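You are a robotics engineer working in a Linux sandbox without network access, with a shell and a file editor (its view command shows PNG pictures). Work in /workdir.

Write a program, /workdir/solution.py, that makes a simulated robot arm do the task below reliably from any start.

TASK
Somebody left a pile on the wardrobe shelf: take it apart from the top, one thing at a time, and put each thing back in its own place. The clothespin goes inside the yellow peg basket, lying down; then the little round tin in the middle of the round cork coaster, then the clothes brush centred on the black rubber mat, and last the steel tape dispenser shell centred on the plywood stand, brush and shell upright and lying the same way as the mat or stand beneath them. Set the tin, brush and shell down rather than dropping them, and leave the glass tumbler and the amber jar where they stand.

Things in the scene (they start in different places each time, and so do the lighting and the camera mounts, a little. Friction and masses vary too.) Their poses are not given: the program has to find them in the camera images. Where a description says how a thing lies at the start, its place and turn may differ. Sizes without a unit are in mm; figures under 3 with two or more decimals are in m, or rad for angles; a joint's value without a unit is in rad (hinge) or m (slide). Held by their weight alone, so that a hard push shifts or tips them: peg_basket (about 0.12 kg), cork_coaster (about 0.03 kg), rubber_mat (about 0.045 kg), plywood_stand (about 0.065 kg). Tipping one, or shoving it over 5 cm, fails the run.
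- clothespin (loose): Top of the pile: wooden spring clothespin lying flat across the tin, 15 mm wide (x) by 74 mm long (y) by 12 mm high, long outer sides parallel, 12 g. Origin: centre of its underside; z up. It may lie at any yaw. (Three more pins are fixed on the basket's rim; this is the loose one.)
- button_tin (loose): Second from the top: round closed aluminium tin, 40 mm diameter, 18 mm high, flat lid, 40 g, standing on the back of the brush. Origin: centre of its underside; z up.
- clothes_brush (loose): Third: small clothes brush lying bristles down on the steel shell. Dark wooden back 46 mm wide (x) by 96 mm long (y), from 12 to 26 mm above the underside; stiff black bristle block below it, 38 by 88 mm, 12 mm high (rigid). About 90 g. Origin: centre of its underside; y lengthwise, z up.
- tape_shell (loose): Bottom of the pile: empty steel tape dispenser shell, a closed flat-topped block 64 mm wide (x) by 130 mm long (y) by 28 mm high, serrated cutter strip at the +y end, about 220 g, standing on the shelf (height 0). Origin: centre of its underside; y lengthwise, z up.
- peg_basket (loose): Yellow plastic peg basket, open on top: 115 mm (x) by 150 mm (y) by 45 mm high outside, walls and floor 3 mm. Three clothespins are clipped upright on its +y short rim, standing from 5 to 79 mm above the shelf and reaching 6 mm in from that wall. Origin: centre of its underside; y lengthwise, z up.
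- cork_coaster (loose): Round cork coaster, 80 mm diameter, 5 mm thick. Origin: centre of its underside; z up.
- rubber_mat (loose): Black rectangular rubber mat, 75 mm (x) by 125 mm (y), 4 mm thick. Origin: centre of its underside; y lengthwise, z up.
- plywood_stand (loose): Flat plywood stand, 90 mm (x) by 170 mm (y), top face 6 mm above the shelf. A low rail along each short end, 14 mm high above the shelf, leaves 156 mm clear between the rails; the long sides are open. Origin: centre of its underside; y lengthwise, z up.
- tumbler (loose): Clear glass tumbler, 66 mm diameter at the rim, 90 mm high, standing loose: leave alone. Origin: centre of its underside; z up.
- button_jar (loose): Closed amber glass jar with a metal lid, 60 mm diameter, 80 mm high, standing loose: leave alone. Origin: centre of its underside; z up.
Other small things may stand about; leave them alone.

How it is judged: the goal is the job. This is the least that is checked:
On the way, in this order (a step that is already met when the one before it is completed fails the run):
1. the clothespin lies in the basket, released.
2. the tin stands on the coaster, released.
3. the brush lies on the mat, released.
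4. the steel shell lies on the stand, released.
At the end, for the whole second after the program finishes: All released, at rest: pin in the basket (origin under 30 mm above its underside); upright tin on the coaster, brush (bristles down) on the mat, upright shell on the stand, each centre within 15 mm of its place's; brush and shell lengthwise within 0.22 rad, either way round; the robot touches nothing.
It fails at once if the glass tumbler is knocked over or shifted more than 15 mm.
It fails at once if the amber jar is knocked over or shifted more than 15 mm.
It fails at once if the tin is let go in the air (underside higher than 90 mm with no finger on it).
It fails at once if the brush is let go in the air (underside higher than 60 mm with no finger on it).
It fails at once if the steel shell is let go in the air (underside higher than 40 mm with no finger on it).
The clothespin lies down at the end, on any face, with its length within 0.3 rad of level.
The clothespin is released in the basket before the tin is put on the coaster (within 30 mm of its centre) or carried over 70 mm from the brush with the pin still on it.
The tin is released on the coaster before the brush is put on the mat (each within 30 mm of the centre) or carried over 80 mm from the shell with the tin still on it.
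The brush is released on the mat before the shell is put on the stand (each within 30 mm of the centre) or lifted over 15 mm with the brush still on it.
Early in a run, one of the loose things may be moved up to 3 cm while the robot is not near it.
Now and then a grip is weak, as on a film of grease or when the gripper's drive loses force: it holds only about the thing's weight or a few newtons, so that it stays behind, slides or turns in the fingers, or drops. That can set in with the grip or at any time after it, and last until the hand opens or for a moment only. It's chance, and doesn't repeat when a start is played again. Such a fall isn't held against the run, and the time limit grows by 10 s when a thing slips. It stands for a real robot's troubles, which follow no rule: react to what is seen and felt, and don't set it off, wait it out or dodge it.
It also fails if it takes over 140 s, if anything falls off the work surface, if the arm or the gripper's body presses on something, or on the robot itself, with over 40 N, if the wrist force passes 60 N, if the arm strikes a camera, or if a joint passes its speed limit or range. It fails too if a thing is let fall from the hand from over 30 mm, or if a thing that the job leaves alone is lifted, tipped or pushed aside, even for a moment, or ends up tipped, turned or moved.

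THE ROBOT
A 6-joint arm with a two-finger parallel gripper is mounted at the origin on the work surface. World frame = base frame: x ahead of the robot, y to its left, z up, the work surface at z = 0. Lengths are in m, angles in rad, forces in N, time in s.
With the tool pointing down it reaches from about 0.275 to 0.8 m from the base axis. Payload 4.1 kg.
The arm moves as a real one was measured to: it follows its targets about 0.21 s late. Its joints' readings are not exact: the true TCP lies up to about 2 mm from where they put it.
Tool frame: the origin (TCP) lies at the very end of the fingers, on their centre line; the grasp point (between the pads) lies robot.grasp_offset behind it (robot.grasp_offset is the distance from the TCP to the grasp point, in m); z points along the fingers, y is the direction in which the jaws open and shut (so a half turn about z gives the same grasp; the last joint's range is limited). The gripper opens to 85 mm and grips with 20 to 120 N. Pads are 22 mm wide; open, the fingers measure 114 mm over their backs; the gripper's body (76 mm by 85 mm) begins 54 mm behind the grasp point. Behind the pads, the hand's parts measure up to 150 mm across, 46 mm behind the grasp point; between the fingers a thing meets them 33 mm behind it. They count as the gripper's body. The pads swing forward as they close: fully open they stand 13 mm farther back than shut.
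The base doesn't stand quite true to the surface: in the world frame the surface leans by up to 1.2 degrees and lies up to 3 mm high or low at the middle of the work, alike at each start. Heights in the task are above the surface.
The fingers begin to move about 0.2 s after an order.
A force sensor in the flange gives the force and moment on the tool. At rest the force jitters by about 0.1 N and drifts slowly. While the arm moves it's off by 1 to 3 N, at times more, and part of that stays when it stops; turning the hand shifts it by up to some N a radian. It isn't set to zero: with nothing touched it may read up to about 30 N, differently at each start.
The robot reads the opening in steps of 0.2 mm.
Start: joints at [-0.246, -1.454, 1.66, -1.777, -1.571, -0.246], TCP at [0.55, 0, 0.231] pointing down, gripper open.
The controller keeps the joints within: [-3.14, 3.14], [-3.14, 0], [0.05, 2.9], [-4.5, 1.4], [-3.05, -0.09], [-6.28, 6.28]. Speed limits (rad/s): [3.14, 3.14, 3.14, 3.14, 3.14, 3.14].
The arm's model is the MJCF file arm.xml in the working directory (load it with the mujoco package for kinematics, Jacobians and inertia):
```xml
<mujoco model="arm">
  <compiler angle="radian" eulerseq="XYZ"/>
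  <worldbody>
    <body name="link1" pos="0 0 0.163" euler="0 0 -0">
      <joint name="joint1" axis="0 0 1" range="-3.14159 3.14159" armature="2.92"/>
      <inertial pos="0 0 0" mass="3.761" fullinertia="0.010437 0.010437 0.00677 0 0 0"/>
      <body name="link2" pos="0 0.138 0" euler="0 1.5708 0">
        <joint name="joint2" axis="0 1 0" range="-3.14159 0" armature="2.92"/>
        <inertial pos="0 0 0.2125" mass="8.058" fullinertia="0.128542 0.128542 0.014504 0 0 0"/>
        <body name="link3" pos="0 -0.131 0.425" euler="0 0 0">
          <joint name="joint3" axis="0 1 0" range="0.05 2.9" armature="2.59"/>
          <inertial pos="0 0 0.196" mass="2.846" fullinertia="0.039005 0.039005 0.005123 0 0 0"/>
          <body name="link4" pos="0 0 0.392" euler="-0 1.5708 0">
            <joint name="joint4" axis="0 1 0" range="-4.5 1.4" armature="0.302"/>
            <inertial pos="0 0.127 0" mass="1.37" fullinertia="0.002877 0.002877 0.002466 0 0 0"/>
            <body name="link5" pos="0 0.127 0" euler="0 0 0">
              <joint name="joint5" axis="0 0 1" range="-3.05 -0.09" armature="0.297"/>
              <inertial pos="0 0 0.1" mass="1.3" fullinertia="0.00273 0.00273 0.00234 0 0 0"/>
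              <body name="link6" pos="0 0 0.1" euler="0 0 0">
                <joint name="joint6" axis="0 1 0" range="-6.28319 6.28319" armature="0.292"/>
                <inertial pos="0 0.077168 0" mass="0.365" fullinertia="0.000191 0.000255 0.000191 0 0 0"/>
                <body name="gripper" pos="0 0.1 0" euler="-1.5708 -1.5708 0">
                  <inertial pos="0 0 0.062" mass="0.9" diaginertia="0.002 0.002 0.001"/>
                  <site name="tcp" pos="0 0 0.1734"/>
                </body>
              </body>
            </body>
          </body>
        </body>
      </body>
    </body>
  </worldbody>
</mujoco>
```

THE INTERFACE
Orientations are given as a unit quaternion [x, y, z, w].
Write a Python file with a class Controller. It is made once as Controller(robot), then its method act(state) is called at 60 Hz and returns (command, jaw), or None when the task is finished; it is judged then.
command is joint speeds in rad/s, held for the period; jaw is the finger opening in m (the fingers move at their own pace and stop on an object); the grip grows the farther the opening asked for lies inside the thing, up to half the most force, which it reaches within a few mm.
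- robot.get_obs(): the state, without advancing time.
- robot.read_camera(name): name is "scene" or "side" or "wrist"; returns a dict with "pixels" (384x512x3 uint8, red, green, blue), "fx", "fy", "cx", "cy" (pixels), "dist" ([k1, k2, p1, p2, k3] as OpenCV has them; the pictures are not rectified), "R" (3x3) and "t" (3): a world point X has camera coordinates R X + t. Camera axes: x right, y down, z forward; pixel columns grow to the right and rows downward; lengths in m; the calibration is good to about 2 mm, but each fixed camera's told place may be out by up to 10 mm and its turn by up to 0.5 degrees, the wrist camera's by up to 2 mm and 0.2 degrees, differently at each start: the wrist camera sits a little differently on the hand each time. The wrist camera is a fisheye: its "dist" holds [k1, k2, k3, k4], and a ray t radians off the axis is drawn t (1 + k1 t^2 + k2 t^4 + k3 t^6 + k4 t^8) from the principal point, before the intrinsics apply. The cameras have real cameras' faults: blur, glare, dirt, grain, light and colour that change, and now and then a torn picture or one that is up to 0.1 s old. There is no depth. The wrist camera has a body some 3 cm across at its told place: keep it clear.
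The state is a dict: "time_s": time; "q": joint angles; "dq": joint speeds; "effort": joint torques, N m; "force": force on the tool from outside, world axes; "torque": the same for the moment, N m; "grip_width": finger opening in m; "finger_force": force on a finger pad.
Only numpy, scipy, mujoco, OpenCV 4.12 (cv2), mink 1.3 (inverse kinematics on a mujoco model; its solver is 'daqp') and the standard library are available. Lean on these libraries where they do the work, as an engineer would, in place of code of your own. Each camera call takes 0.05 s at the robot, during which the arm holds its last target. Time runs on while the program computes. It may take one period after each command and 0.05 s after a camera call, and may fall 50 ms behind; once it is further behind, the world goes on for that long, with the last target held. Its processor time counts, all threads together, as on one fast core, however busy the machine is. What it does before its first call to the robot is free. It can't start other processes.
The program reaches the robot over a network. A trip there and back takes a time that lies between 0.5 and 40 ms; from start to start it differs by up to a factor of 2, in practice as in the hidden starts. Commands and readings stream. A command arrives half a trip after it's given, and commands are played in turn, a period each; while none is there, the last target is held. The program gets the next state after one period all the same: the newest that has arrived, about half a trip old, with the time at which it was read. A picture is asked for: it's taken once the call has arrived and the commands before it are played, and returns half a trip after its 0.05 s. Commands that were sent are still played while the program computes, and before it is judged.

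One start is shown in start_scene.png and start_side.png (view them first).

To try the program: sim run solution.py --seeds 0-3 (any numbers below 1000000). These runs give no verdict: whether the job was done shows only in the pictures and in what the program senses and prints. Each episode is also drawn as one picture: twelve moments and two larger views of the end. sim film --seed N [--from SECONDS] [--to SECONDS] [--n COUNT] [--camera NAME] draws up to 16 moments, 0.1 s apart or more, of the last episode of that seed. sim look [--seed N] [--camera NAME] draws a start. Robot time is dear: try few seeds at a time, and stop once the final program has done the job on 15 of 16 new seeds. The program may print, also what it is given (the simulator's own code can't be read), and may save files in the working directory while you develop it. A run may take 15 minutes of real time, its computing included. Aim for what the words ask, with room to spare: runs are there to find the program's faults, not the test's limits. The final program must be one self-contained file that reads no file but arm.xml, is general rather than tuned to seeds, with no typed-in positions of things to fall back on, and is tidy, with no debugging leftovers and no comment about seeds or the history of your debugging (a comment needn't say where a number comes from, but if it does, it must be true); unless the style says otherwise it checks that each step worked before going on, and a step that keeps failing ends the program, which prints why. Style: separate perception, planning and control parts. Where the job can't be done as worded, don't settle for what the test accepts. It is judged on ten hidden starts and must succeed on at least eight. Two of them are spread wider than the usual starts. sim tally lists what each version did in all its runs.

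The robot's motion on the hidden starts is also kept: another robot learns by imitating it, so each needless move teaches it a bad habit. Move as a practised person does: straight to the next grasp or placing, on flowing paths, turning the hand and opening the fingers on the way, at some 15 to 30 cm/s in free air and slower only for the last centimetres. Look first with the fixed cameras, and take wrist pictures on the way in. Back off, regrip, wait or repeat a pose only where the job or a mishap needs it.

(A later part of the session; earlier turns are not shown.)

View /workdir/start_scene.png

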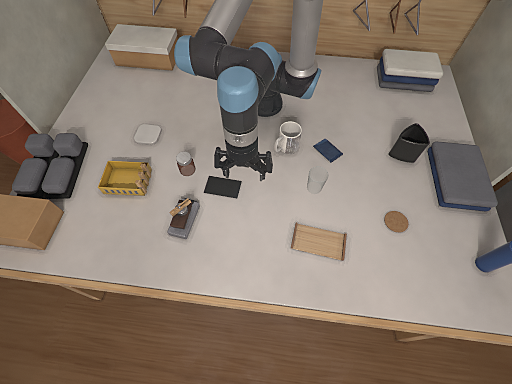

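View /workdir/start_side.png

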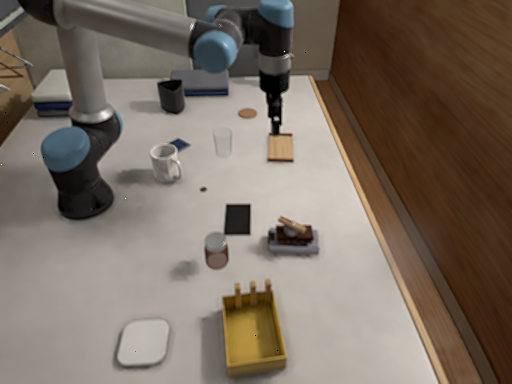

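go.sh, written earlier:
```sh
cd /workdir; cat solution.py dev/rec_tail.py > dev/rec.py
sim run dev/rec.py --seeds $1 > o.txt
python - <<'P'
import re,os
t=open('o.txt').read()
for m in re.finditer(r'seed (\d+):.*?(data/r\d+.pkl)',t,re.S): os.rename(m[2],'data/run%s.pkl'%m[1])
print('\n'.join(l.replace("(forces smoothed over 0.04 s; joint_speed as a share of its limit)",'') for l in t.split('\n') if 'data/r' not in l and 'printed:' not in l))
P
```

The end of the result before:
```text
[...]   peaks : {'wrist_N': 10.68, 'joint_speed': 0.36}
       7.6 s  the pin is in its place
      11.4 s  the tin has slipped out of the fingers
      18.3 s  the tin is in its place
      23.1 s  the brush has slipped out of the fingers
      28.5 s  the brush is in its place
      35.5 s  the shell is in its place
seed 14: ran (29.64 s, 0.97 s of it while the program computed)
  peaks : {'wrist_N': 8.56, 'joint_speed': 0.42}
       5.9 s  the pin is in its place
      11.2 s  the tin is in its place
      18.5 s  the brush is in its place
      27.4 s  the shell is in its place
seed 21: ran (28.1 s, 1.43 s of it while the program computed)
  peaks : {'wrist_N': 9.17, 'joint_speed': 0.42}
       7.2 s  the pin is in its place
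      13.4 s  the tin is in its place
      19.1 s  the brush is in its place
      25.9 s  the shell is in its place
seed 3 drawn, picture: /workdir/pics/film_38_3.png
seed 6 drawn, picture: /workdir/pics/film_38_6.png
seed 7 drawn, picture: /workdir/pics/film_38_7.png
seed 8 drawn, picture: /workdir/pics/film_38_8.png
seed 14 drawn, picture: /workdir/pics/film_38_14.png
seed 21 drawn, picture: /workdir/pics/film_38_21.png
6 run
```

```bash
cd /workdir; export OMP_NUM_THREADS=1; python dev/an.py 6 0 17 | awk '{k=$1; c[k]++; if(c[k]<6)print}'; cp pics/m0.png pics/m1.png;  python dev/an.py 8 9 29 | awk '{k=$1; c[k]++; if(c[k]<4)print}'
```

View /workdir/pics/m1.png

View /workdir/pics/m0.png

View /workdir/pics/p.png

```text
  2.6 pin     wr q1.00 s0.65 f0.17 [ 560.6 -336.5] 0.313 d [-9.  -4.6 -1.2] b0.072
  3.0 pin     wr q0.98 s0.72 f0.24 [ 561.5 -336.5] 0.313 d [0.9 0.  0. ] b0.072
  3.5 basket  sc q1.09 s1.00 f0.33 [600.  259.4] 1.495 d [0. 0. 0.] b0.000
  3.5 coaster sc q1.22 s1.00 f0.50 [548. 446.] 0.000 d [-1.5  0.   0. ] b0.000
  3.5 mat     sc q1.45 s1.00 f0.33 [ 653.6 -144.6] -1.348 d [0. 0. 0.] b0.000
  3.5 stand   sc q1.08 s1.00 f0.33 [573.2  60.1] -1.590 d [0. 0. 0.] b0.000
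  3.9 pin     wr q0.81 s0.50 f0.19 [ 562. -338.] 0.313 d [ 0.5 -1.5  0. ] b0.072
  6.3 pin     GRIP q0.51 [ 0.5  0.  -0.5] 0.00 0.001
  6.3 pin     GRIP q0.70 [19.   0.  -0.7] -1.02 0.02
  6.3 basket  wr q1.09 s0.86 f0.25 [578.7 245.7] 1.482 d [-12.3  -9.3  -0.7] b0.000
  6.8 pin     GRIP q0.96 [0. 0. 0.] -1.02 0.001
  6.8 basket  wr q1.03 s0.88 f0.25 [578.7 244.2] 1.491 d [ 0.  -1.5  0.5] b0.000
  9.9 pin     wr q0.23 s1.00 f0.33 [586.1 258.5] 1.091 d [ 7.4 14.3  0. ] b0.003
 10.2 pin     wr q0.39 s0.99 f0.33 [587.5 255.3] 1.162 d [ 8.7 11.1 66.2] b0.000
 10.2 pin     wr q0.25 s0.03 f0.00 [519.6 172.9] 1.117 d [-36.4 -17.2  63.6] b0.000
 10.2 pin     wr q0.37 s1.00 f0.33 [586.4 259. ] 1.090 d [ 7.6 14.8 62.1] b0.003
 10.2 pin     wr q0.26 s0.03 f0.00 [520.2 173.4] 1.120 d [-35.8 -24.6  63.8] b0.003
 11.7 pin     wr q0.65 s1.00 f0.33 [570.  227.8] 1.101 d [ -8.7 -16.4  62.8] b0.000
 11.7 pin     wr q0.76 s0.60 f0.26 [544.9 438.5] -0.524 d [ -3.1  16.5 -29.8] b0.000
 11.7 pin     wr q0.71 s0.56 f0.17 [558.8 140. ] -0.071 d [18.8  6.  -4. ] b0.000
 11.7 pin     wr q0.58 s1.00 f0.33 [532.   97.2] 1.520 d [ 0.  11.1 86.7] b0.000
 11.7 pin     wr q0.48 s1.00 f0.33 [522.8 290.3] 1.449 d [-9.1 20.2 82.6] b0.000
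 13.8 pin     wr q0.46 s1.00 f0.33 [544.8 437.5] -0.993 d [ -2.3   1.5 -30.6] b0.005
 14.1 pin     wr q0.44 s0.92 f0.33 [547.9 442.3] -0.086 d [ 0.9  6.3 21.1] b0.005
 14.6 pin     wr q0.45 s1.00 f0.33 [548.8 438. ] -0.659 d [  1.8   1.9 -11.6] b0.005
 14.8 pin     wr q0.45 s0.76 f0.30 [550.1 448.8] -0.438 d [  3.   12.7 -24.9] b0.000
 14.8 pin     wr q0.47 s0.77 f0.29 [549.9 447.4] -0.481 d [ -6.1  25.4 -27.4] b0.000
 14.8 pin     wr q0.46 s0.94 f0.30 [550.5 440.4] -0.654 d [  3.5   4.3 -37.3] b0.005
 14.8 pin     wr q0.46 s0.95 f0.30 [550.6 440.2] -0.654 d [ -5.4  18.2 -37.3] b0.005
 16.1 pin     wr q0.46 s1.00 f0.33 [543.2 431.4] -0.213 d [ -3.8  -4.6 -12.1] b0.000
 16.1 pin     wr q0.46 s1.00 f0.33 [543.2 431.4] -0.196 d [ 11.2   9.4 -11.2] b0.000
 16.1 pin     wr q0.46 s1.00 f0.33 [543.3 431.6] -0.199 d [  3.3 -38.4 -11.4] b0.000
 16.1 pin     wr q0.49 s1.00 f0.33 [548.8 315.4] -0.081 d [ 0.8  5.4 -4.6] b0.000
 16.1 pin     wr q0.56 s0.76 f0.18 [637.  281.8] -1.419 d [  9.  -20.2 -80.9] b0.000
  9.7 tin     wr q0.67 s0.21 f0.03 [ 509.8 -383.9] 0.324 d [-1.9  2.9  0. ] b0.054
 10.1 tin     wr q1.05 s1.00 f0.50 [ 511.2 -384.1] 0.324 d [-0.5  2.7  0. ] b0.054
 10.6 coaster sc q1.36 s1.00 f0.50 [522.5 401. ] 0.000 d [0. 0. 0.] b0.000
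 10.6 mat     sc q1.46 s1.00 f0.33 [ 557.4 -118.5] 1.500 d [0. 0. 0.] b0.000
 10.6 stand   sc q1.18 s1.00 f0.33 [671.  226.5] -1.500 d [0. 0. 0.] b0.000
 11.0 tin     wr q0.98 s0.62 f0.16 [ 511.2 -384.6] 1.112 d [ 0.  -0.5  0. ] b0.054
 12.1 tin     wr q0.65 s1.00 f0.50 [ 503.1 -409.7] 0.000 d [ -8.1 -26.    0. ] b0.000
 12.1 tin     wr q0.64 s1.00 f0.50 [ 502.9 -410.1] 0.000 d [ 2.9 -0.1  0. ] b0.000
 12.1 tin     wr q1.09 s1.00 f0.50 [ 511.2 -384.1] 0.000 d [ 0.  -0.5  0. ] b0.054
 12.4 tin     wr q1.09 s1.00 f0.50 [ 511.2 -384.1] 0.000 d [0. 0. 0.] b0.054
 13.0 coaster sc q1.36 s1.00 f0.50 [522.5 401. ] 0.000 d [0. 0. 0.] b0.000
 13.0 mat     sc q1.46 s1.00 f0.33 [ 557.4 -118.5] 1.500 d [0. 0. 0.] b0.000
 13.0 stand   sc q1.18 s1.00 f0.33 [671.  226.5] -1.500 d [0. 0. 0.] b0.000
 13.3 tin     wr q0.99 s0.59 f0.15 [ 511.7 -384.2] 1.112 d [0.5 0.  0. ] b0.054
 16.6 tin     GRIP q0.78 [-1.   0.  -0.5] 0.00 0.001
 16.6 tin     GRIP q0.82 [-2.   0.   0.2] 0.23 0.02
 16.6 coaster wr q1.09 s1.00 f0.50 [507.1 407.1] 0.000 d [-2.7 -1.7  0. ] b0.000
 16.9 tin     GRIP q0.95 [-1.   0.  -0.5] 0.00 0.001
 16.9 coaster wr q1.14 s0.67 f0.26 [506.6 405.6] 0.000 d [-0.5 -1.5  0. ] b0.000
 18.3 tin     wr q0.99 s0.97 f0.47 [506.1 405.6] 1.113 d [-0.5  0.   0. ] b0.005
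 18.3 coaster wr q1.12 s0.65 f0.22 [505.8 406.4] 0.000 d [-0.8  0.8  0. ] b0.000
 21.4 brush   wr q0.73 s0.29 f0.04 [ 509.8 -365.2] -0.977 d [-1.4 17.6  0. ] b0.028
 21.8 brush   wr q1.16 s0.91 f0.31 [ 511.8 -384. ] -0.963 d [ 0.6 -1.2  0.8] b0.028
 22.4 mat     sc q1.47 s1.00 f0.33 [ 557.4 -118.5] 1.500 d [0. 0. 0.] b0.000
 22.4 stand   sc q1.18 s1.00 f0.33 [671.  226.5] -1.500 d [0. 0. 0.] b0.000
 22.7 brush   wr q1.20 s0.42 f0.17 [ 513.3 -387.5] 2.178 d [ 1.5 -3.5  0. ] b0.028
 23.9 brush   wr q0.77 s1.00 f0.33 [ 526.7 -398.5] -0.967 d [ 14.9 -14.9 -55.1] b0.000
 23.9 brush   wr q0.76 s1.00 f0.33 [ 526.4 -398.1] -0.965 d [  2.4   3.9 -55. ] b0.000
 23.9 brush   wr q1.26 s1.00 f0.33 [ 513.1 -386.2] -0.958 d [  1.3  -2.6 -54.6] b0.028
 24.3 brush   wr q1.25 s1.00 f0.33 [ 513.3 -386. ] -0.967 d [0. 0. 0.] b0.028
 24.9 mat     sc q1.47 s1.00 f0.33 [ 557.4 -118.5] 1.500 d [0. 0. 0.] b0.000
 24.9 stand   sc q1.18 s1.00 f0.33 [671.  226.5] -1.500 d [0. 0. 0.] b0.000
 25.2 brush   wr q1.34 s0.39 f0.17 [ 514.3 -386. ] 2.175 d [1. 0. 0.] b0.028
 26.8 brush   GRIP q1.21 [-0.5  0.  -1. ] 0.00 0.001
 26.8 mat     wr q1.37 s0.79 f0.19 [ 544.4 -114.2] 1.490 d [ 1.3  1.3 -0.6] b0.000
 27.1 brush   GRIP q1.20 [-0.5  0.  -1. ] 0.00 0.001
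 27.1 mat     wr q1.24 s0.49 f0.17 [ 541.9 -115.7] 1.490 d [-2.5 -1.5  0. ] b0.000
 28.5 brush   wr q1.29 s0.56 f0.17 [ 541.2 -115.7] 1.490 d [-0.7  0.   0. ] b0.004
 28.5 mat     wr q1.14 s0.49 f0.17 [ 544.4 -116.2] 1.500 d [ 2.5 -0.5  0.6] b0.000
```

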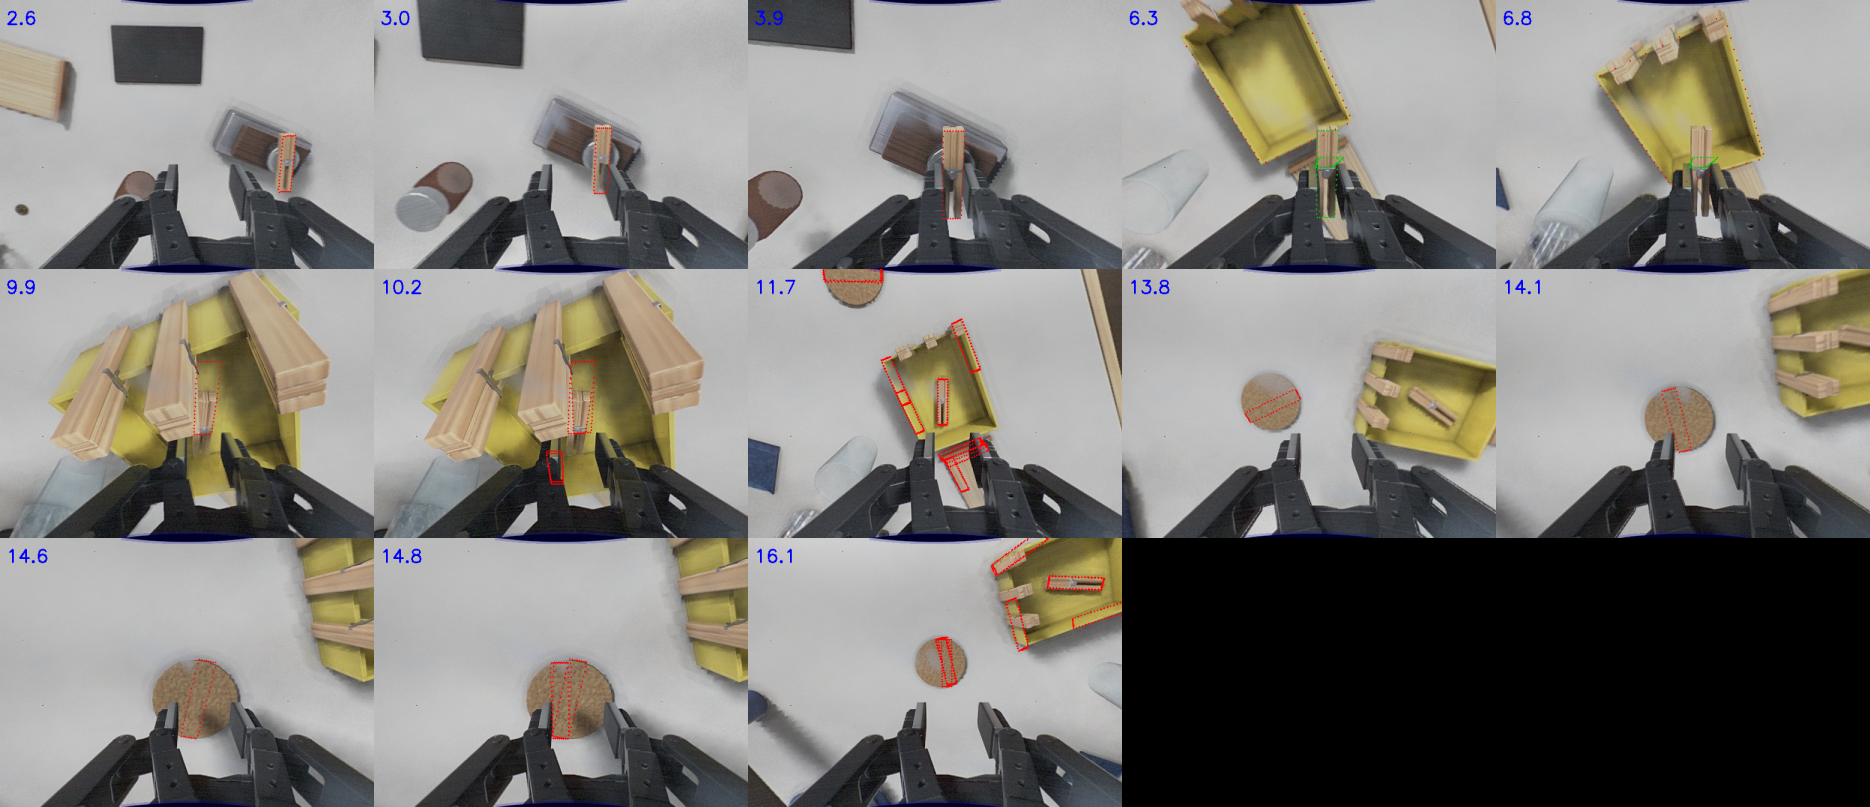

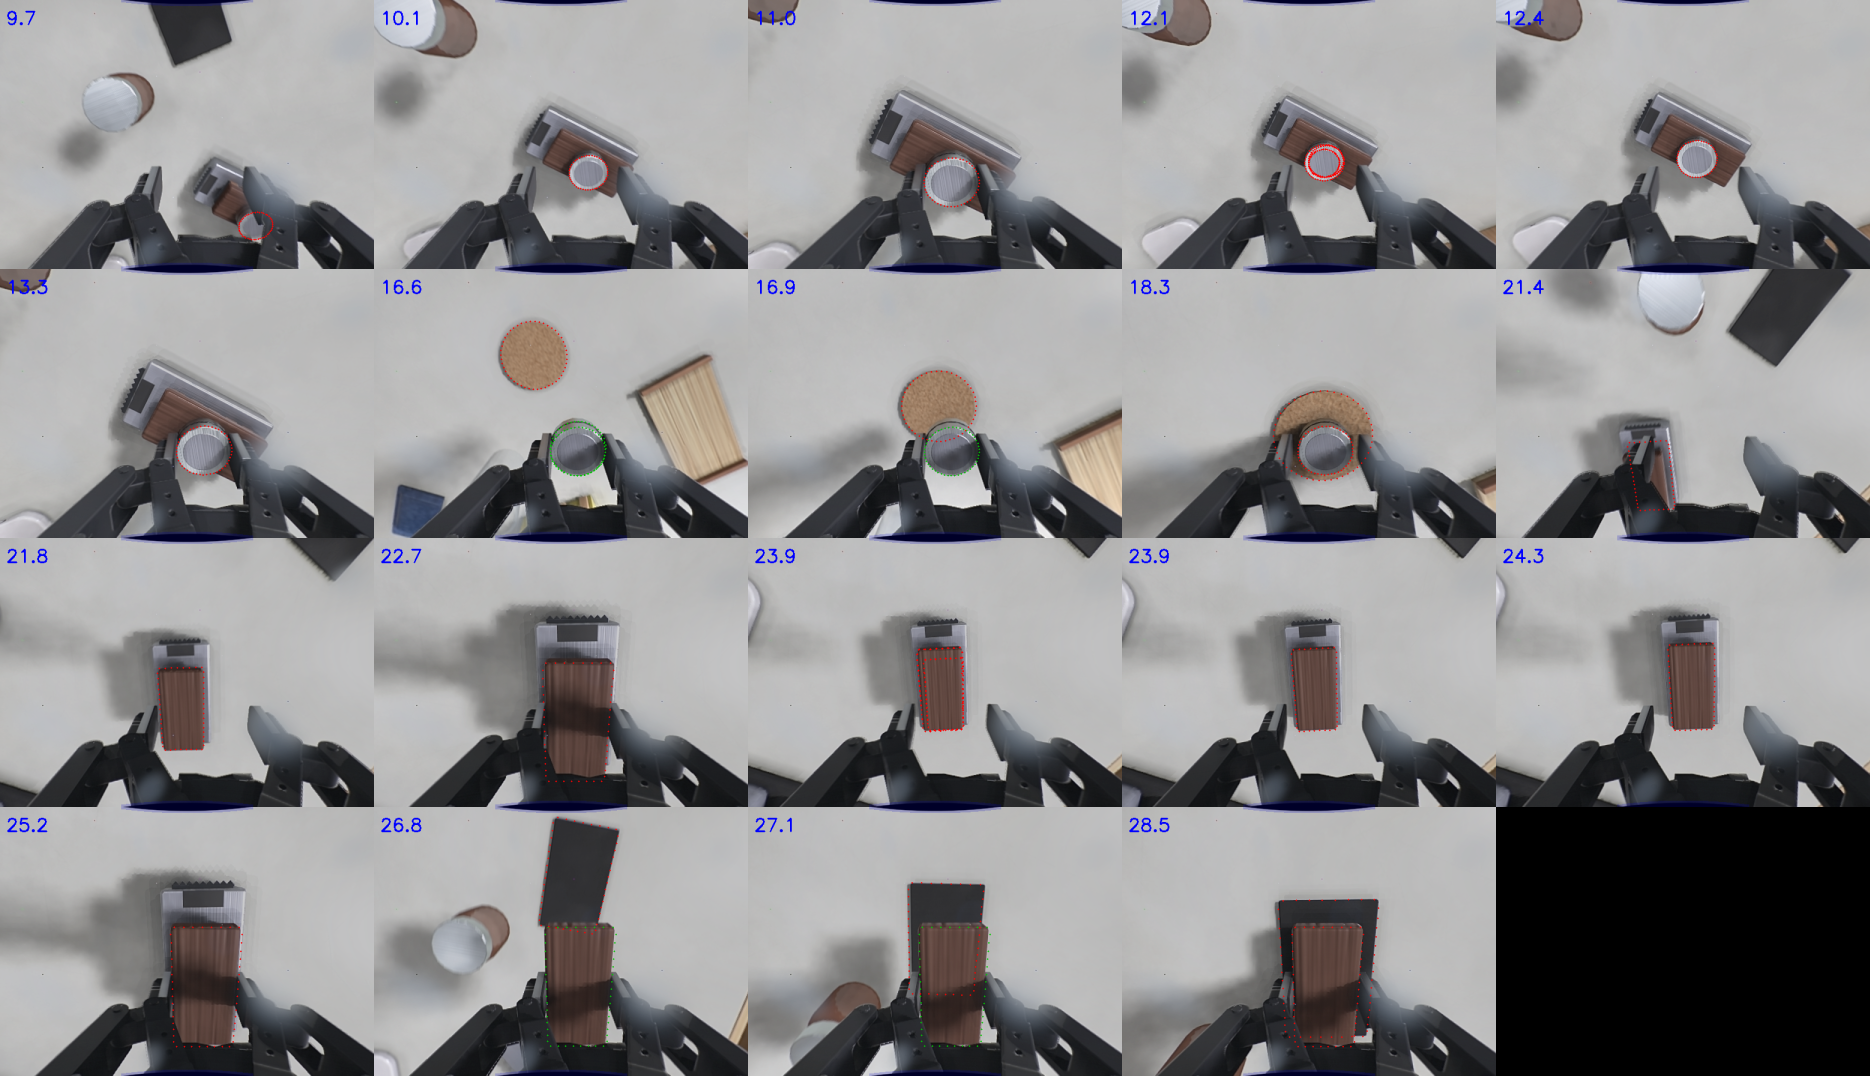

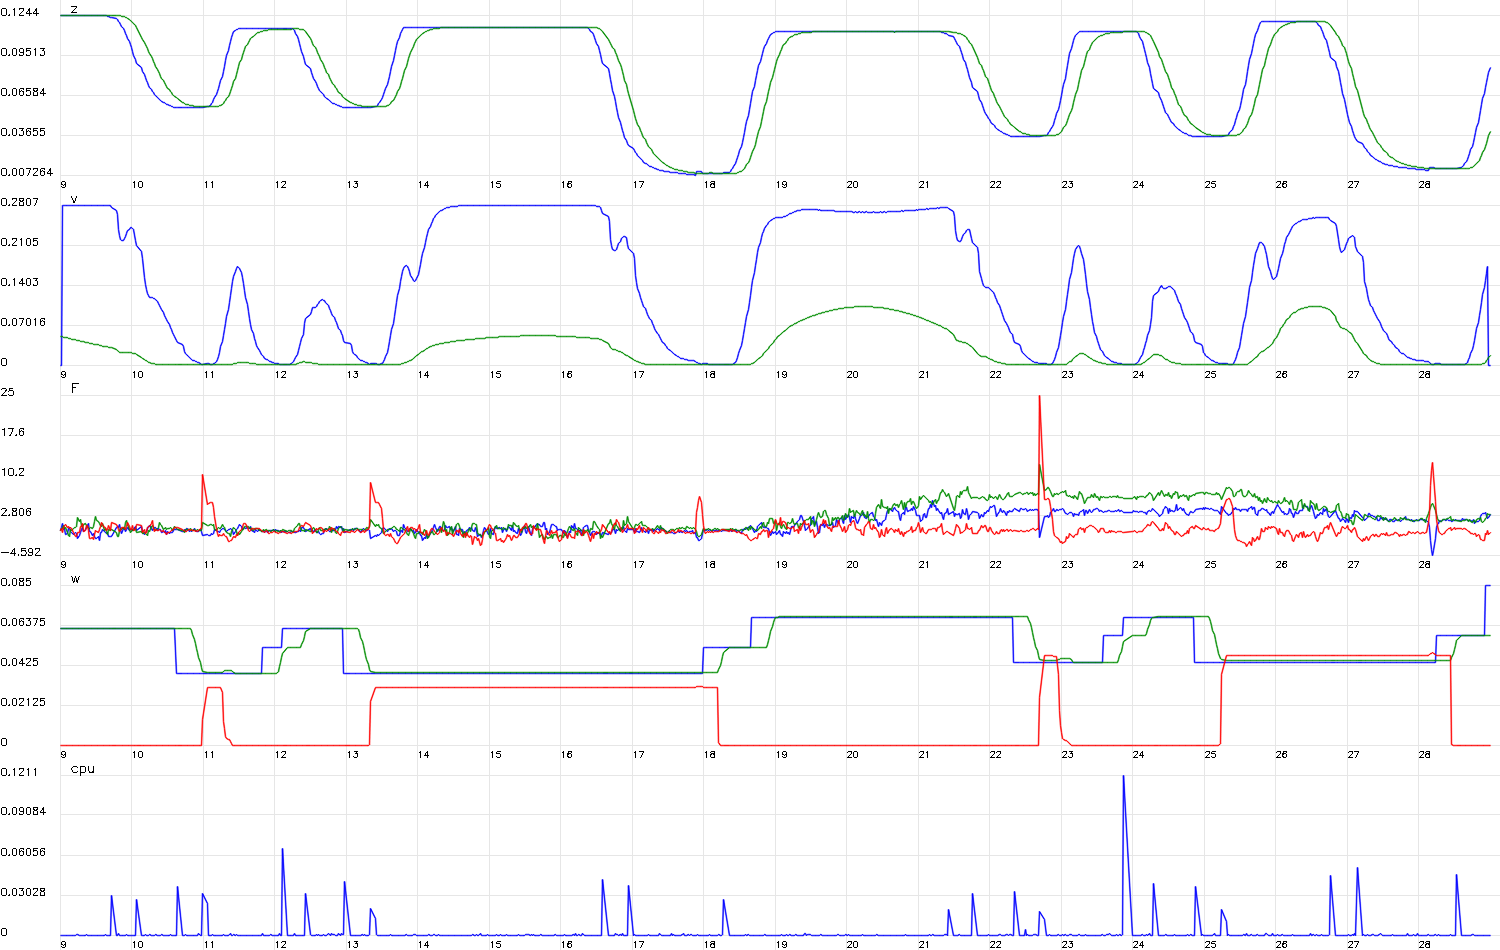

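```bash
cd /workdir; export OMP_NUM_THREADS=1; python - <<'E'
import sys,re;sys.path.insert(0,'dev');from ed import edit
s=open('solution.py').read()
def between(a,b): i=s.index(a);return s[i:s.index(b,i)]
edit(
("a hand pose is (x, y, z, yaw, pitch) of that frame.","a hand pose is (x, y, z, yaw) of that frame."),
(between("@dataclass\nclass Grip","def pad_setback"),'''@dataclass
class Grip:
    """A held thing, with the centre of its underside in the hand frame as it was taken."""
    name: str
    origin: np.ndarray
    quality: float     # of its match in the picture taken then
    sag: float = 0.0   # how much lower it may hang by now, having slid or turned

    def hull(self):
        return SHAPES[self.name].hull() + self.origin


'''),
(between("def fit_grip","def colour_spots"),'''def fit_grip(view, hand, grip, reach, swing):
    """Fits a held thing, free to slide and turn between the pads: (quality, how much lower it hangs)."""
    shape = SHAPES[grip.name]
    middle = np.array([0, 0, shape.top / 2])

    def origin_at(slide, pitch):
        return grip.origin + middle + [slide[0], 0, slide[1]] - turn(0, pitch) @ middle

    def score(slides, pitch, step):
        centre = slides[len(slides) // 2]
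        shifts = (slides - centre) @ hand[:3, [0, 2]].T
        origin = transform(hand, origin_at(centre, pitch))
        return (view.match(shape, origin, hand[:3, :3] @ turn(0, pitch), shifts, step)
                - 3.0 * np.linalg.norm(slides, axis=1) - 0.1 * abs(pitch))

    best, found = coarse_to_fine(score, np.zeros(3), reach, swing, min(reach / 2, 0.004), 0.0006,
                                 0.3 * shape.length)
    origin, rotation = origin_at(found[:2], found[2]), turn(0, found[2])
    seen, _ = view.coverage(shape, transform(hand, origin), hand[:3, :3] @ rotation)
    lowest = (shape.hull() @ rotation.T + origin)[:, 2].min()
    return (best + View.PAR * seen) / max(seen, 0.4), grip.origin[2] - lowest


'''),
("thing.base]), quality=fit.quality)","thing.base]), fit.quality)"),
(between("    def check_grip","    def seat_height"),'''    def check_grip(self, view, hand, grip):
        """Notes in a Grip if the thing has slid or turned, then hides the thing in the view."""
        quality, _ = fit_grip(view, hand, grip, 0.001, 0)
        if quality < 0.75 * grip.quality:
            better, sag = fit_grip(view, hand, grip, 0.016, 0.6)
            if better > max(quality + 0.2, 0.7 * grip.quality) or quality < 0.4 * grip.quality:
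                grip.sag = max(grip.sag, 0.012, sag + 0.006)
        view.hide([transform(hand, grip.hull())])

'''),
(between("                if fit.seen > 0.6 and abs","    def likely_spots"),'''                rests = abs(self.seat_height(name, fit.pose) - base) < 0.001
                if rests and fit.seen > 0.7 and fit.quality > self.LEAST_QUALITY + 0.1:
                    found.append((fit.score - np.linalg.norm(fit.pose[:2] - around), fit.pose, base))
        if found:
            _, self.things[name].pose, self.things[name].base = max(found, key=lambda item: item[0])
        return bool(found)

'''),
("turn(*pose[3:]).T + pose[:3] for","turn(pose[3]).T + pose[:3] for"),
(between("def roomiest","def nearest_yaw"),'''def roomiest(poses, costs, body, obstacles):
    """The cheapest hand pose, counting a lack of room as a cost, and its least clearance."""
    room = clearances(poses, body, obstacles)
    beside = np.array([thing.base + thing.shape.top > poses[0, 2] + 0.01 for thing in obstacles])
    lack = np.maximum(ROOM - room, 0) * beside
    best = np.argmin(costs + 200 * lack.sum(axis=1) + 10 * (room < 0.002).sum(axis=1))
    return poses[best], room[best].min()


'''),
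(between("def grasp_pose","def is_placed"),'''def grasp_pose(name, thing, yaw, obstacles):
    """The hand pose for taking a thing, coming from `yaw`: across its middle unless it is hemmed in."""
    shape, body = thing.shape, body_points(APPROACH_OPENING[name])
    height = thing.base + TIP_HEIGHT[name] - pad_setback(shape.width)
    yaws = yaw + np.linspace(-1.5, 1.5, 21) if shape.round else [nearest_yaw(thing.pose[2], yaw)]
    poses = np.array([[*thing.pose[:2], height, option] for option in yaws])
    pose, room = roomiest(poses, np.abs(poses[:, 3] - yaw), body, obstacles)
    if room < 0.002:
        along = 0 if shape.round else 0.1 * shape.length
        shifts = np.array([[*(turn(pose[3]) @ [step * along, 0, rise]), 0]
                           for rise in (0, 0.002, 0.004) for step in (0, -1, 1, -2, 2)])
        pose, room = roomiest(pose + shifts, 100 * np.linalg.norm(shifts, axis=1), body, obstacles)
    return pose


def placing_pose(grip, place, yaw, obstacles):
    """The hand pose at which the held thing rests on its place, coming from `yaw`."""
    shape = SHAPES[grip.name]
    along = nearest_yaw(place.pose[2], yaw)
    yaws = (yaw + np.linspace(-1.5, 1.5, 21) if shape.round else
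            along + np.linspace(-0.4, 0.4, 9) if place.shape.hollow else [along])
    rest = np.r_[place.pose[:2], place.shape.seat]
    poses = np.array([[*(rest - turn(option) @ grip.origin), option] for option in yaws])
    return roomiest(poses, np.abs(poses[:, 3] - yaw), body_points(shape.width + RELEASE_GAP), obstacles)[0]


'''),
("""    angles = start[3:] + ease(arc, 0, arc[-1] + 1e-9)[:, None] * (goal[3:] - start[3:])
    middle = np.c_[middle, angles]""","""    middle = np.c_[middle, start[3] + ease(arc, 0, arc[-1] + 1e-9) * (goal[3] - start[3])]"""),
(between("    SETTLING = 0.2","        arc = np.r_[0, np.cumsum(np.linalg.norm(np.diff(poses"),'''
    def __init__(self, poses, drop=0.0, last_speed=0.015, settling=0.2):
        """The path ends in a vertical `drop`; near the end, speed = last_speed + distance left / settling."""
        self.drop, self.last_speed, self.settling = drop, last_speed, settling
        self.lay_out(poses)

    def lay_out(self, poses):
        """Starts afresh along `poses`: resamples them evenly and finds the speed limit at each."""
        poses, scale = np.array(poses), np.array([1, 1, 1, self.LEVER])
'''),
("/ self.SETTLING)","/ self.settling)"),
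("            self._lay_out(np.vstack([self.here(), bent[ahead]]))","            self.lay_out(np.vstack([self.here(), bent[ahead]]))"),
(s[s.index("# ----------------------------------------------------------------------- control"):],'''# ----------------------------------------------------------------------- control

def never():
    return False


class Arm:
    """Turns a reference hand pose into joint speeds, and watches the forces.

    The generator methods yield one joint-speed command per period.
    """

    def __init__(self, kinematics):
        self.kinematics = kinematics
        self.configuration = mink.Configuration(kinematics.model)
        self.task = mink.FrameTask('tcp', 'site', position_cost=1.0, orientation_cost=0.3)
        self.limits = [mink.ConfigurationLimit(kinematics.model),
                       mink.VelocityLimit(kinematics.model, {f'joint{i}': 2.6 for i in range(1, 7)})]
        self.forces = deque(maxlen=24)
        self.state = self.reference = None
        self.lean = None  # the hand's initial tilt against the shelf, which fades out
        self.speed = 0.0
        self.jaw = FULL_OPENING

    def sense(self, state):
        self.state = state
        self.forces.append(state['force'][2])
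        if self.reference is None:
            self.configuration.update(state['q'])
            hand = self.kinematics.hand(state['q'])
            self.reference = np.r_[hand[:3, 3], np.arctan2(hand[1, 0], hand[0, 0])]
            self.lean = Rotation.from_matrix(hand[:3, :3] @ turn(-self.reference[3])).as_rotvec()

    @property
    def position(self):
        return self.kinematics.hand(self.state['q'])[:3, 3]

    @property
    def holding(self):
        return self.state['finger_force'] > 0.05

    @property
    def firm(self):
        return self.state['finger_force'] > 12

    def free_force(self):
        """The upward force a moment ago."""
        return np.median(list(self.forces)[:12])

    def touching(self):
        """Whether the upward force has just risen by more than motion alone explains."""
        return self.forces[-1] - self.free_force() > 2.0 + 14 * np.linalg.norm(self.state['dq'][:3])

    def command(self, pose):
        self.reference = np.array(pose)
        self.lean *= 0.93
        rotation = Rotation.from_rotvec(self.lean).as_matrix() @ turn(pose[3])
        self.task.set_target(mink.SE3.from_matrix(SHELF @ frame(rotation, pose[:3]) @ FLIP))
        speeds = mink.solve_ik(self.configuration, [self.task], DT, 'daqp', 1e-7, limits=self.limits)
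        self.configuration.integrate_inplace(speeds, DT)
        return speeds

    def wait(self, seconds, until=never):
        self.speed = 0.0
        for _ in range(round(seconds / DT)):
            if until():
                return
            yield self.command(self.reference)

    def follow(self, route, until=never):
        """Follows a route. Returns whether `until` cut it short."""
        while route.left > 0:
            if until():
                return True
            self.speed = route.advance(self.speed)
            yield self.command(route.here())
        return False

    def brake(self, route):
        """Comes to rest along a route."""
        while self.speed > 0 and route.left > 0:
            self.speed -= 2 * Route.ACCELERATION * DT
            route.done = min(route.done + max(self.speed, 0) * DT, route.marks[-1])
            yield self.command(route.here())
        yield from self.wait(0.3)

    def rise(self, distance):
        self.speed = 0.0
        yield from self.follow(Route([self.reference, self.reference + [0, 0, distance, 0]], last_speed=0.06))
        yield from self.wait(0.25)

    def stop_at_contact(self):
        """Stops a descent. The reference runs ahead of the arm, so it is pulled back past it briefly."""
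        height = self.position[2]
        lead = max(height - self.reference[2], 0)
        for z in [height + lead] * 5 + [height]:
            yield self.command(np.r_[self.reference[:2], z, self.reference[3]])
        self.speed = 0.0

    def set_down(self, level, until=never):
        """Creeps down until the held thing rests. It should do so at height `level`; above that
        it is pressed a little, which turns it flat if it hangs askew. Returns whether it rests."""
        free = self.free_force()
        while self.position[2] > level - 0.02 and not until():
            gap, pressure = self.position[2] - level, self.forces[-1] - free
            if pressure > (12.0 if gap > 0.002 else 2.5):
                yield from self.stop_at_contact()
                return True
            speed = 0.006 if abs(gap) < 0.004 else 0.013
            yield self.command(self.reference - [0, 0, speed * DT, 0])
        return False

    def open_to(self, width):
        self.jaw = width
        yield from self.wait(0.22)
        yield from self.wait(0.7, lambda: self.state['grip_width'] > width - 0.004)


# ----------------------------------------------------------------------- the job

class Controller:
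    ATTEMPTS = 5
    SQUEEZE = 0.002  # how far inside a thing the fingers are ordered

    def __init__(self, robot):
        kinematics = Kinematics()
        self.arm = Arm(kinematics)
        self.eyes = Eyes(robot, kinematics)
        self.things = self.eyes.things
        self.clear_height = 0.0  # above which the fingers are free of the thing they were last around
        self.job = self.run()

    def act(self, state):
        self.arm.sense(state)
        speeds = next(self.job, None)
        return None if speeds is None else (speeds, self.arm.jaw)

    def report(self, text):
        print(f"{self.arm.state['time_s']:6.1f} s  {text}")

    def run(self):
        try:
            self.eyes.survey(self.arm.state)
            for name in PILE:
                yield from self.put_away(name)
                self.report(f'the {name} is in its place')
            if self.lift:
                yield from self.arm.rise(self.lift + 0.04)
        except JobFailed as reason:
            self.report(f'stopping: {reason}')

    def put_away(self, name):
        thing, place, careful = self.things[name], self.things[PLACES[name]], False
        for _ in range(self.ATTEMPTS):
            taken_from = thing.frame[:3, 3]
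            grip = yield from self.pick(name, careful)
            if not (grip and (yield from self.place(grip)) and is_placed(thing, place)):
                yield from self.find_again(name)
            if is_placed(thing, place):
                return
            careful |= not grip or np.linalg.norm(thing.frame[:3, 3] - taken_from) > 0.008
        raise JobFailed(f'the {name} is still not in its place after {self.ATTEMPTS} attempts')

    @property
    def lift(self):
        """The rise needed before the hand may move sideways."""
        return max(self.clear_height - self.arm.reference[2], 0.0)

    def obstacles(self, *but):
        return [thing for name, thing in self.things.items() if name not in but]

    def wrist_view(self, grip=None):
        view, hand = self.eyes.look('wrist', self.arm.state)
        if grip:
            self.eyes.check_grip(view, hand, grip)
        return view

    def approach(self, route, sight, trusted=False, until=never):
        """Follows a route to its vertical end, correcting the goal from wrist pictures on the way.

        sight(reach) returns whether the target was seen, and the goal. A `trusted` target need not
        be seen. Returns whether it is safe to go on down.
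        """
        arm, known = self.arm, False
        if route.left > route.drop + 0.04:
            yield from arm.follow(route, lambda: route.left <= route.drop + 0.07 or until())
            if not until():
                known, goal = sight(0.045)
                route.redirect(goal)
        yield from arm.follow(route, lambda: route.left <= route.drop or until())
        if until():
            return False
        seen, goal = sight(0.025 if known else 0.045)
        if np.linalg.norm((goal - route.goal)[:2]) < 0.007 and (seen or known or trusted):
            route.redirect(goal)
            return True
        yield from arm.brake(route)
        seen, goal = sight(0.045)
        route.lay_out([arm.reference, np.r_[goal[:2], arm.reference[2], goal[3]], goal])
        return seen or trusted

    def pick(self, name, careful):
        """Goes to a thing and takes it; `careful` if its height is in doubt. Returns the Grip, or None."""
        arm, thing, others = self.arm, self.things[name], self.obstacles(name)
        opening, width, top = APPROACH_OPENING[name], thing.shape.width, thing.base + thing.shape.top
        goal = grasp_pose(name, thing, arm.reference[3], others)
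        entry = top + 0.022
        near = np.linalg.norm(goal[:2] - arm.reference[:2]) < 0.03
        height = max(entry, arm.reference[2]) if near else max(TRAVEL_HEIGHT, entry + 0.03)
        route = Route(plan_path(arm.reference, goal, self.lift, entry - goal[2], height, body_points(opening),
                                self.obstacles()), entry - goal[2])
        if not near:
            free = min(self.clear_height + 0.03, height - 0.005)
            yield from arm.follow(route, lambda: arm.reference[2] >= free)
        arm.jaw = opening

        def sight(reach):
            seen = self.eyes.track(self.wrist_view(), name, reach, 0.4)
            return seen, grasp_pose(name, thing, route.goal[3], others)

        if not (yield from self.approach(route, sight)):
            self.report(f'the {name} is not where it was')
            return None
        self.clear_height = top + 0.007
        if careful:
            route.last_speed, route.settling = 0.012, 1.5
            route.redirect(route.goal)
        if (yield from arm.follow(route, arm.touching)):
            yield from arm.stop_at_contact()
            self.report(f'the fingers met something on the way down to the {name}')
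            swing = pad_setback(opening) - pad_setback(width) + 0.001
            if arm.reference[2] + pad_setback(opening) > top - 0.005:
                return None
            yield from arm.rise(swing)

        arm.jaw = width - self.SQUEEZE
        yield arm.command(arm.reference)
        self.eyes.refresh(arm.state, [PLACES[later] for later in PILE[PILE.index(name):]] + list(BYSTANDERS))
        yield from arm.wait(0.8, lambda: arm.firm)
        grip = self.eyes.new_grip(arm.state, name)
        yield arm.command(arm.reference)
        if not arm.firm or abs(arm.state['grip_width'] - width) > 0.005:
            self.report(f"no proper grip on the {name}: {arm.state['finger_force']:.0f} N "
                        f"at {arm.state['grip_width'] * 1000:.0f} mm")
            return None
        grip.sag = 0.008 if careful else 0.0
        return grip

    def place(self, grip):
        """Carries the held thing to its place and sets it down. Returns whether it was seen there."""
        arm, name = self.arm, grip.name
        thing, place, others = self.things[name], self.things[PLACES[name]], self.obstacles(name)
        start = arm.reference

        def lost():
            """Also follows the thing while it is held, and notes a weak grip."""
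            if arm.holding:
                thing.pose = np.r_[(arm.position + turn(arm.reference[3]) @ grip.origin)[:2], arm.reference[3]]
                grip.sag = grip.sag if arm.firm else max(grip.sag, 0.015)
            return not arm.holding

        def aim(yaw):
            return placing_pose(grip, place, yaw, others) + [0, 0, 0.001 + grip.sag, 0]

        def sight(reach):
            seen = self.eyes.track(self.wrist_view(grip), PLACES[name], reach, 0.2)
            return seen, aim(route.goal[3])

        drop = 0.045 if place.shape.hollow else 0.022
        route = Route(plan_path(start, aim(start[3]), 0.012, drop, TRAVEL_HEIGHT - grip.origin[2],
                                body_points(thing.shape.width, grip), others,
                                [self.things[other] for other in BYSTANDERS]), drop, last_speed=0.006)
        level = place.shape.seat - grip.origin[2]
        yield from arm.follow(route, lambda: not arm.firm or route.done > 0.06 or route.left < drop + 0.07)
        if not arm.firm and route.done <= 0.06:
            self.report(f'the grip on the {name} is weak')
            yield from self.put_back(route, start)
            return False
        if (yield from self.approach(route, sight, trusted=True, until=lost)):
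            if (yield from arm.follow(route, lambda: lost() or arm.touching())) and not lost():
                yield from arm.stop_at_contact()
                yield from arm.wait(0.5 if arm.position[2] > level + 0.002 else 0)
            if not (yield from arm.set_down(level, lost)) and not lost():
                raise JobFailed(f'the {name} finds nothing to rest on')
        if lost():
            self.report(f'the {name} has slipped out of the fingers')
            yield from arm.brake(route)
            return False

        thing.base = place.shape.seat
        self.clear_height = max(thing.base + thing.shape.top, place.shape.top) + 0.004
        yield from arm.open_to(thing.shape.width + RELEASE_GAP)
        view = self.wrist_view()
        seen = self.eyes.track(view, name, 0.012, 0.15, pull=10.0)
        if seen and not place.shape.hollow:
            view.hide([transform(thing.frame, thing.shape.hull())])
            self.eyes.track(view, PLACES[name], 0.02, 0.1)
        return seen

    def put_back(self, route, start):
        """Breaks off a lift, and lowers the thing to where it came from if it is still in the fingers."""
        arm = self.arm
        yield from arm.brake(route)
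        if arm.holding:
            above = np.r_[start[:2], arm.reference[2], start[3]]
            low = np.r_[start[:2], min(arm.reference[2], start[2] + 0.015), start[3]]
            yield from arm.follow(Route([arm.reference, above, low]), lambda: not arm.holding)
            yield from arm.set_down(start[2], lambda: not arm.holding)

    def hover(self, point, height=0.17):
        """Brings the wrist camera to rest over a point."""
        arm = self.arm
        goal = np.r_[point[:2], height, arm.reference[3]]
        lift = np.clip(TRAVEL_HEIGHT - arm.reference[2], 0, 0.06)
        yield from arm.follow(Route(arch(arm.reference, goal, lift, 0, height, (0.03, 0.03), 0), last_speed=0.04))
        yield from arm.wait(0.3)

    def find_again(self, name):
        """Lets go and finds a thing that is not where it should be: nearby first, then anywhere."""
        arm, around = self.arm, self.things[name].pose[:2]
        yield from arm.open_to(max(SHAPES[name].width + RELEASE_GAP, arm.jaw))
        if self.lift:
            yield from arm.rise(self.lift + 0.02)
        if self.eyes.search(self.wrist_view(), name, around, 0.06):
            return
        yield from self.hover(around)
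        if self.eyes.search(self.wrist_view(), name, around, 0.25):
            return
        for spot in self.eyes.likely_spots(arm.state, name)[:2]:
            yield from self.hover(spot)
            if self.eyes.search(self.wrist_view(), name, spot, 0.1):
                return
        raise JobFailed(f'cannot find the {name} lying the right way up')
'''),
)
edit(("q,o,p=f['grip'];print('%5.1f %-7s GRIP q%.2f'%(st['time_s'],f['name'],q),((o-f['was'][0])*1e3).round(1),'%.2f'%p,f['reach'])\n            draw(im,v,SHAPES[f['name']],transform(f['hand'],o),f['hand'][:3,:3]@turn(0,p),(0,200,0))",
"q,o=f['grip'][:2];print('%5.1f %-7s GRIP q%.2f'%(st['time_s'],f['name'],q),np.round(o*1e3,1),f['was'][1],f['reach'])\n            draw(im,v,SHAPES[f['name']],transform(f['hand'],f['was'][0]),f['hand'][:3,:3],(0,200,0))"),f='dev/an.py')
edit(("grip.pitch","(round(grip.quality,2),grip.sag)"),f='dev/rec_tail.py')
E
cat > dev/prof.py <<'E'
exec(open('dev/off.py').read())
import cProfile,pstats
K=Kinematics();P=cProfile.Profile()
for s in range(4):
    d=pickle.load(open('data/s%d.pkl'%s,'rb'))
    class R:
        def read_camera(self,n): return d[n][0]
    e=Eyes(R(),K);P.runcall(e.survey,d['st'])
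pstats.Stats(P).sort_stats('cumtime').print_stats(22)
E
python dev/prof.py | cut -c1-130; bash dev/go.sh 6,30-36
```

```text
         1793718 function calls (1792563 primitive calls) in 5.326 seconds

   Ordered by: cumulative time
   List reduced from 301 to 22 due to restriction <22>

   ncalls  tottime  percall  cumtime  percall filename:lineno(function)
     6037    0.515    0.000    4.505    0.001 /workdir/solution.py:413(match)
      250    0.003    0.000    2.754    0.011 /workdir/solution.py:490(fit_thing)
      250    0.004    0.000    2.717    0.011 /workdir/solution.py:471(coarse_to_fine)
      981    0.032    0.000    2.712    0.003 /workdir/solution.py:473(search)
     5269    0.061    0.000    2.594    0.000 /workdir/solution.py:495(score)
    19423    1.069    0.000    2.543    0.000 /workdir/solution.py:399(sample)
        8    0.025    0.003    2.290    0.286 /workdir/solution.py:544(outline_spots)
        4    0.001    0.000    1.784    0.446 /workdir/solution.py:651(_find_pile)
       58    0.001    0.000    1.550    0.027 /workdir/solution.py:626(_sightings)
    19438    1.466    0.000    1.466    0.000 {remap}
       24    0.000    0.000    1.095    0.046 /workdir/solution.py:637(_adopt)
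       56    0.001    0.000    0.923    0.016 /workdir/solution.py:621(_fit_all)
    12968    0.052    0.000    0.612    0.000 /workdir/solution.py:388(feature)
  985/745    0.003    0.000    0.549    0.001 {built-in method builtins.sorted}
      154    0.135    0.001    0.295    0.002 /workdir/solution.py:251(colour_likeness)
       53    0.039    0.001    0.251    0.005 /workdir/solution.py:370(_edges)
     7741    0.007    0.000    0.138    0.000 {method 'mean' of 'numpy.ndarray' objects}
      207    0.112    0.001    0.112    0.001 {split}
    34874    0.108    0.000    0.108    0.000 {method 'reduce' of 'numpy.ufunc' objects}


seed 6: ran (33.62 s, 1.7 s of it while the program computed)
  peaks : {'wrist_N': 8.33, 'joint_speed': 0.23}
       8.6 s  the pin is in its place
      17.1 s  the tin is in its place
      24.9 s  the brush is in its place
      32.3 s  the shell is in its place
seed 30: ran (32.18 s, 1.06 s of it while the program computed)
  peaks : {'wrist_N': 15.42, 'joint_speed': 0.43}
       7.9 s  the pin is in its place
      14.6 s  the tin is in its place
      22.1 s  the brush is in its place
      30.1 s  the shell is in its place
seed 31: ran (38.48 s, 1.65 s of it while the program computed)
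  peaks : {'wrist_N': 17.0, 'joint_speed': 0.39}
       4.6 s  the grip on the pin is weak
      12.4 s  the pin is in its place
      20.1 s  the tin is in its place
      28.3 s  the brush is in its place
      36.3 s  the shell is in its place
seed 32: ran (1.92 s, 0.47 s of it while the program computed)
  peaks : {'wrist_N': 0.01, 'joint_speed': 0.0}
       0.0 s  stopping: cannot find the pile
seed 33: ran (26.45 s, 1.41 s of it while the program computed)
  peaks : {'wrist_N': 10.65, 'joint_speed': 0.43}
       6.3 s  the pin is in its place
      12.0 s  the tin is in its place
      18.7 s  the brush is in its place
      24.3 s  the shell is in its place
seed 34: ran (29.87 s, 0.68 s of it while the program computed)
  peaks : {'wrist_N': 9.45, 'joint_speed': 0.4}
       6.4 s  the pin is in its place
      12.4 s  the tin is in its place
      19.7 s  the brush is in its place
      27.7 s  the shell is in its place
seed 35: ran (34.25 s, 0.92 s of it while the program computed)
  peaks : {'wrist_N': 14.69, 'joint_speed': 0.44}
       9.6 s  the pin is in its place
      17.5 s  the tin is in its place
      24.8 s  the brush is in its place
      32.1 s  the shell is in its place
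seed 36: ran (26.82 s, 1.43 s of it while the program computed)
  peaks : {'wrist_N': 13.07, 'joint_speed': 0.31}
       7.1 s  the pin is in its place
      13.6 s  the tin is in its place
      19.4 s  the brush is in its place
      24.7 s  the shell is in its place
seed 6 drawn, picture: /workdir/pics/film_46_6.png
seed 30 drawn, picture: /workdir/pics/film_46_30.png
seed 31 drawn, picture: /workdir/pics/film_46_31.png
seed 33 drawn, picture: /workdir/pics/film_46_33.png
seed 34 drawn, picture: /workdir/pics/film_46_34.png
seed 35 drawn, picture: /workdir/pics/film_46_35.png
seed 36 drawn, picture: /workdir/pics/film_46_36.png
8 run
```

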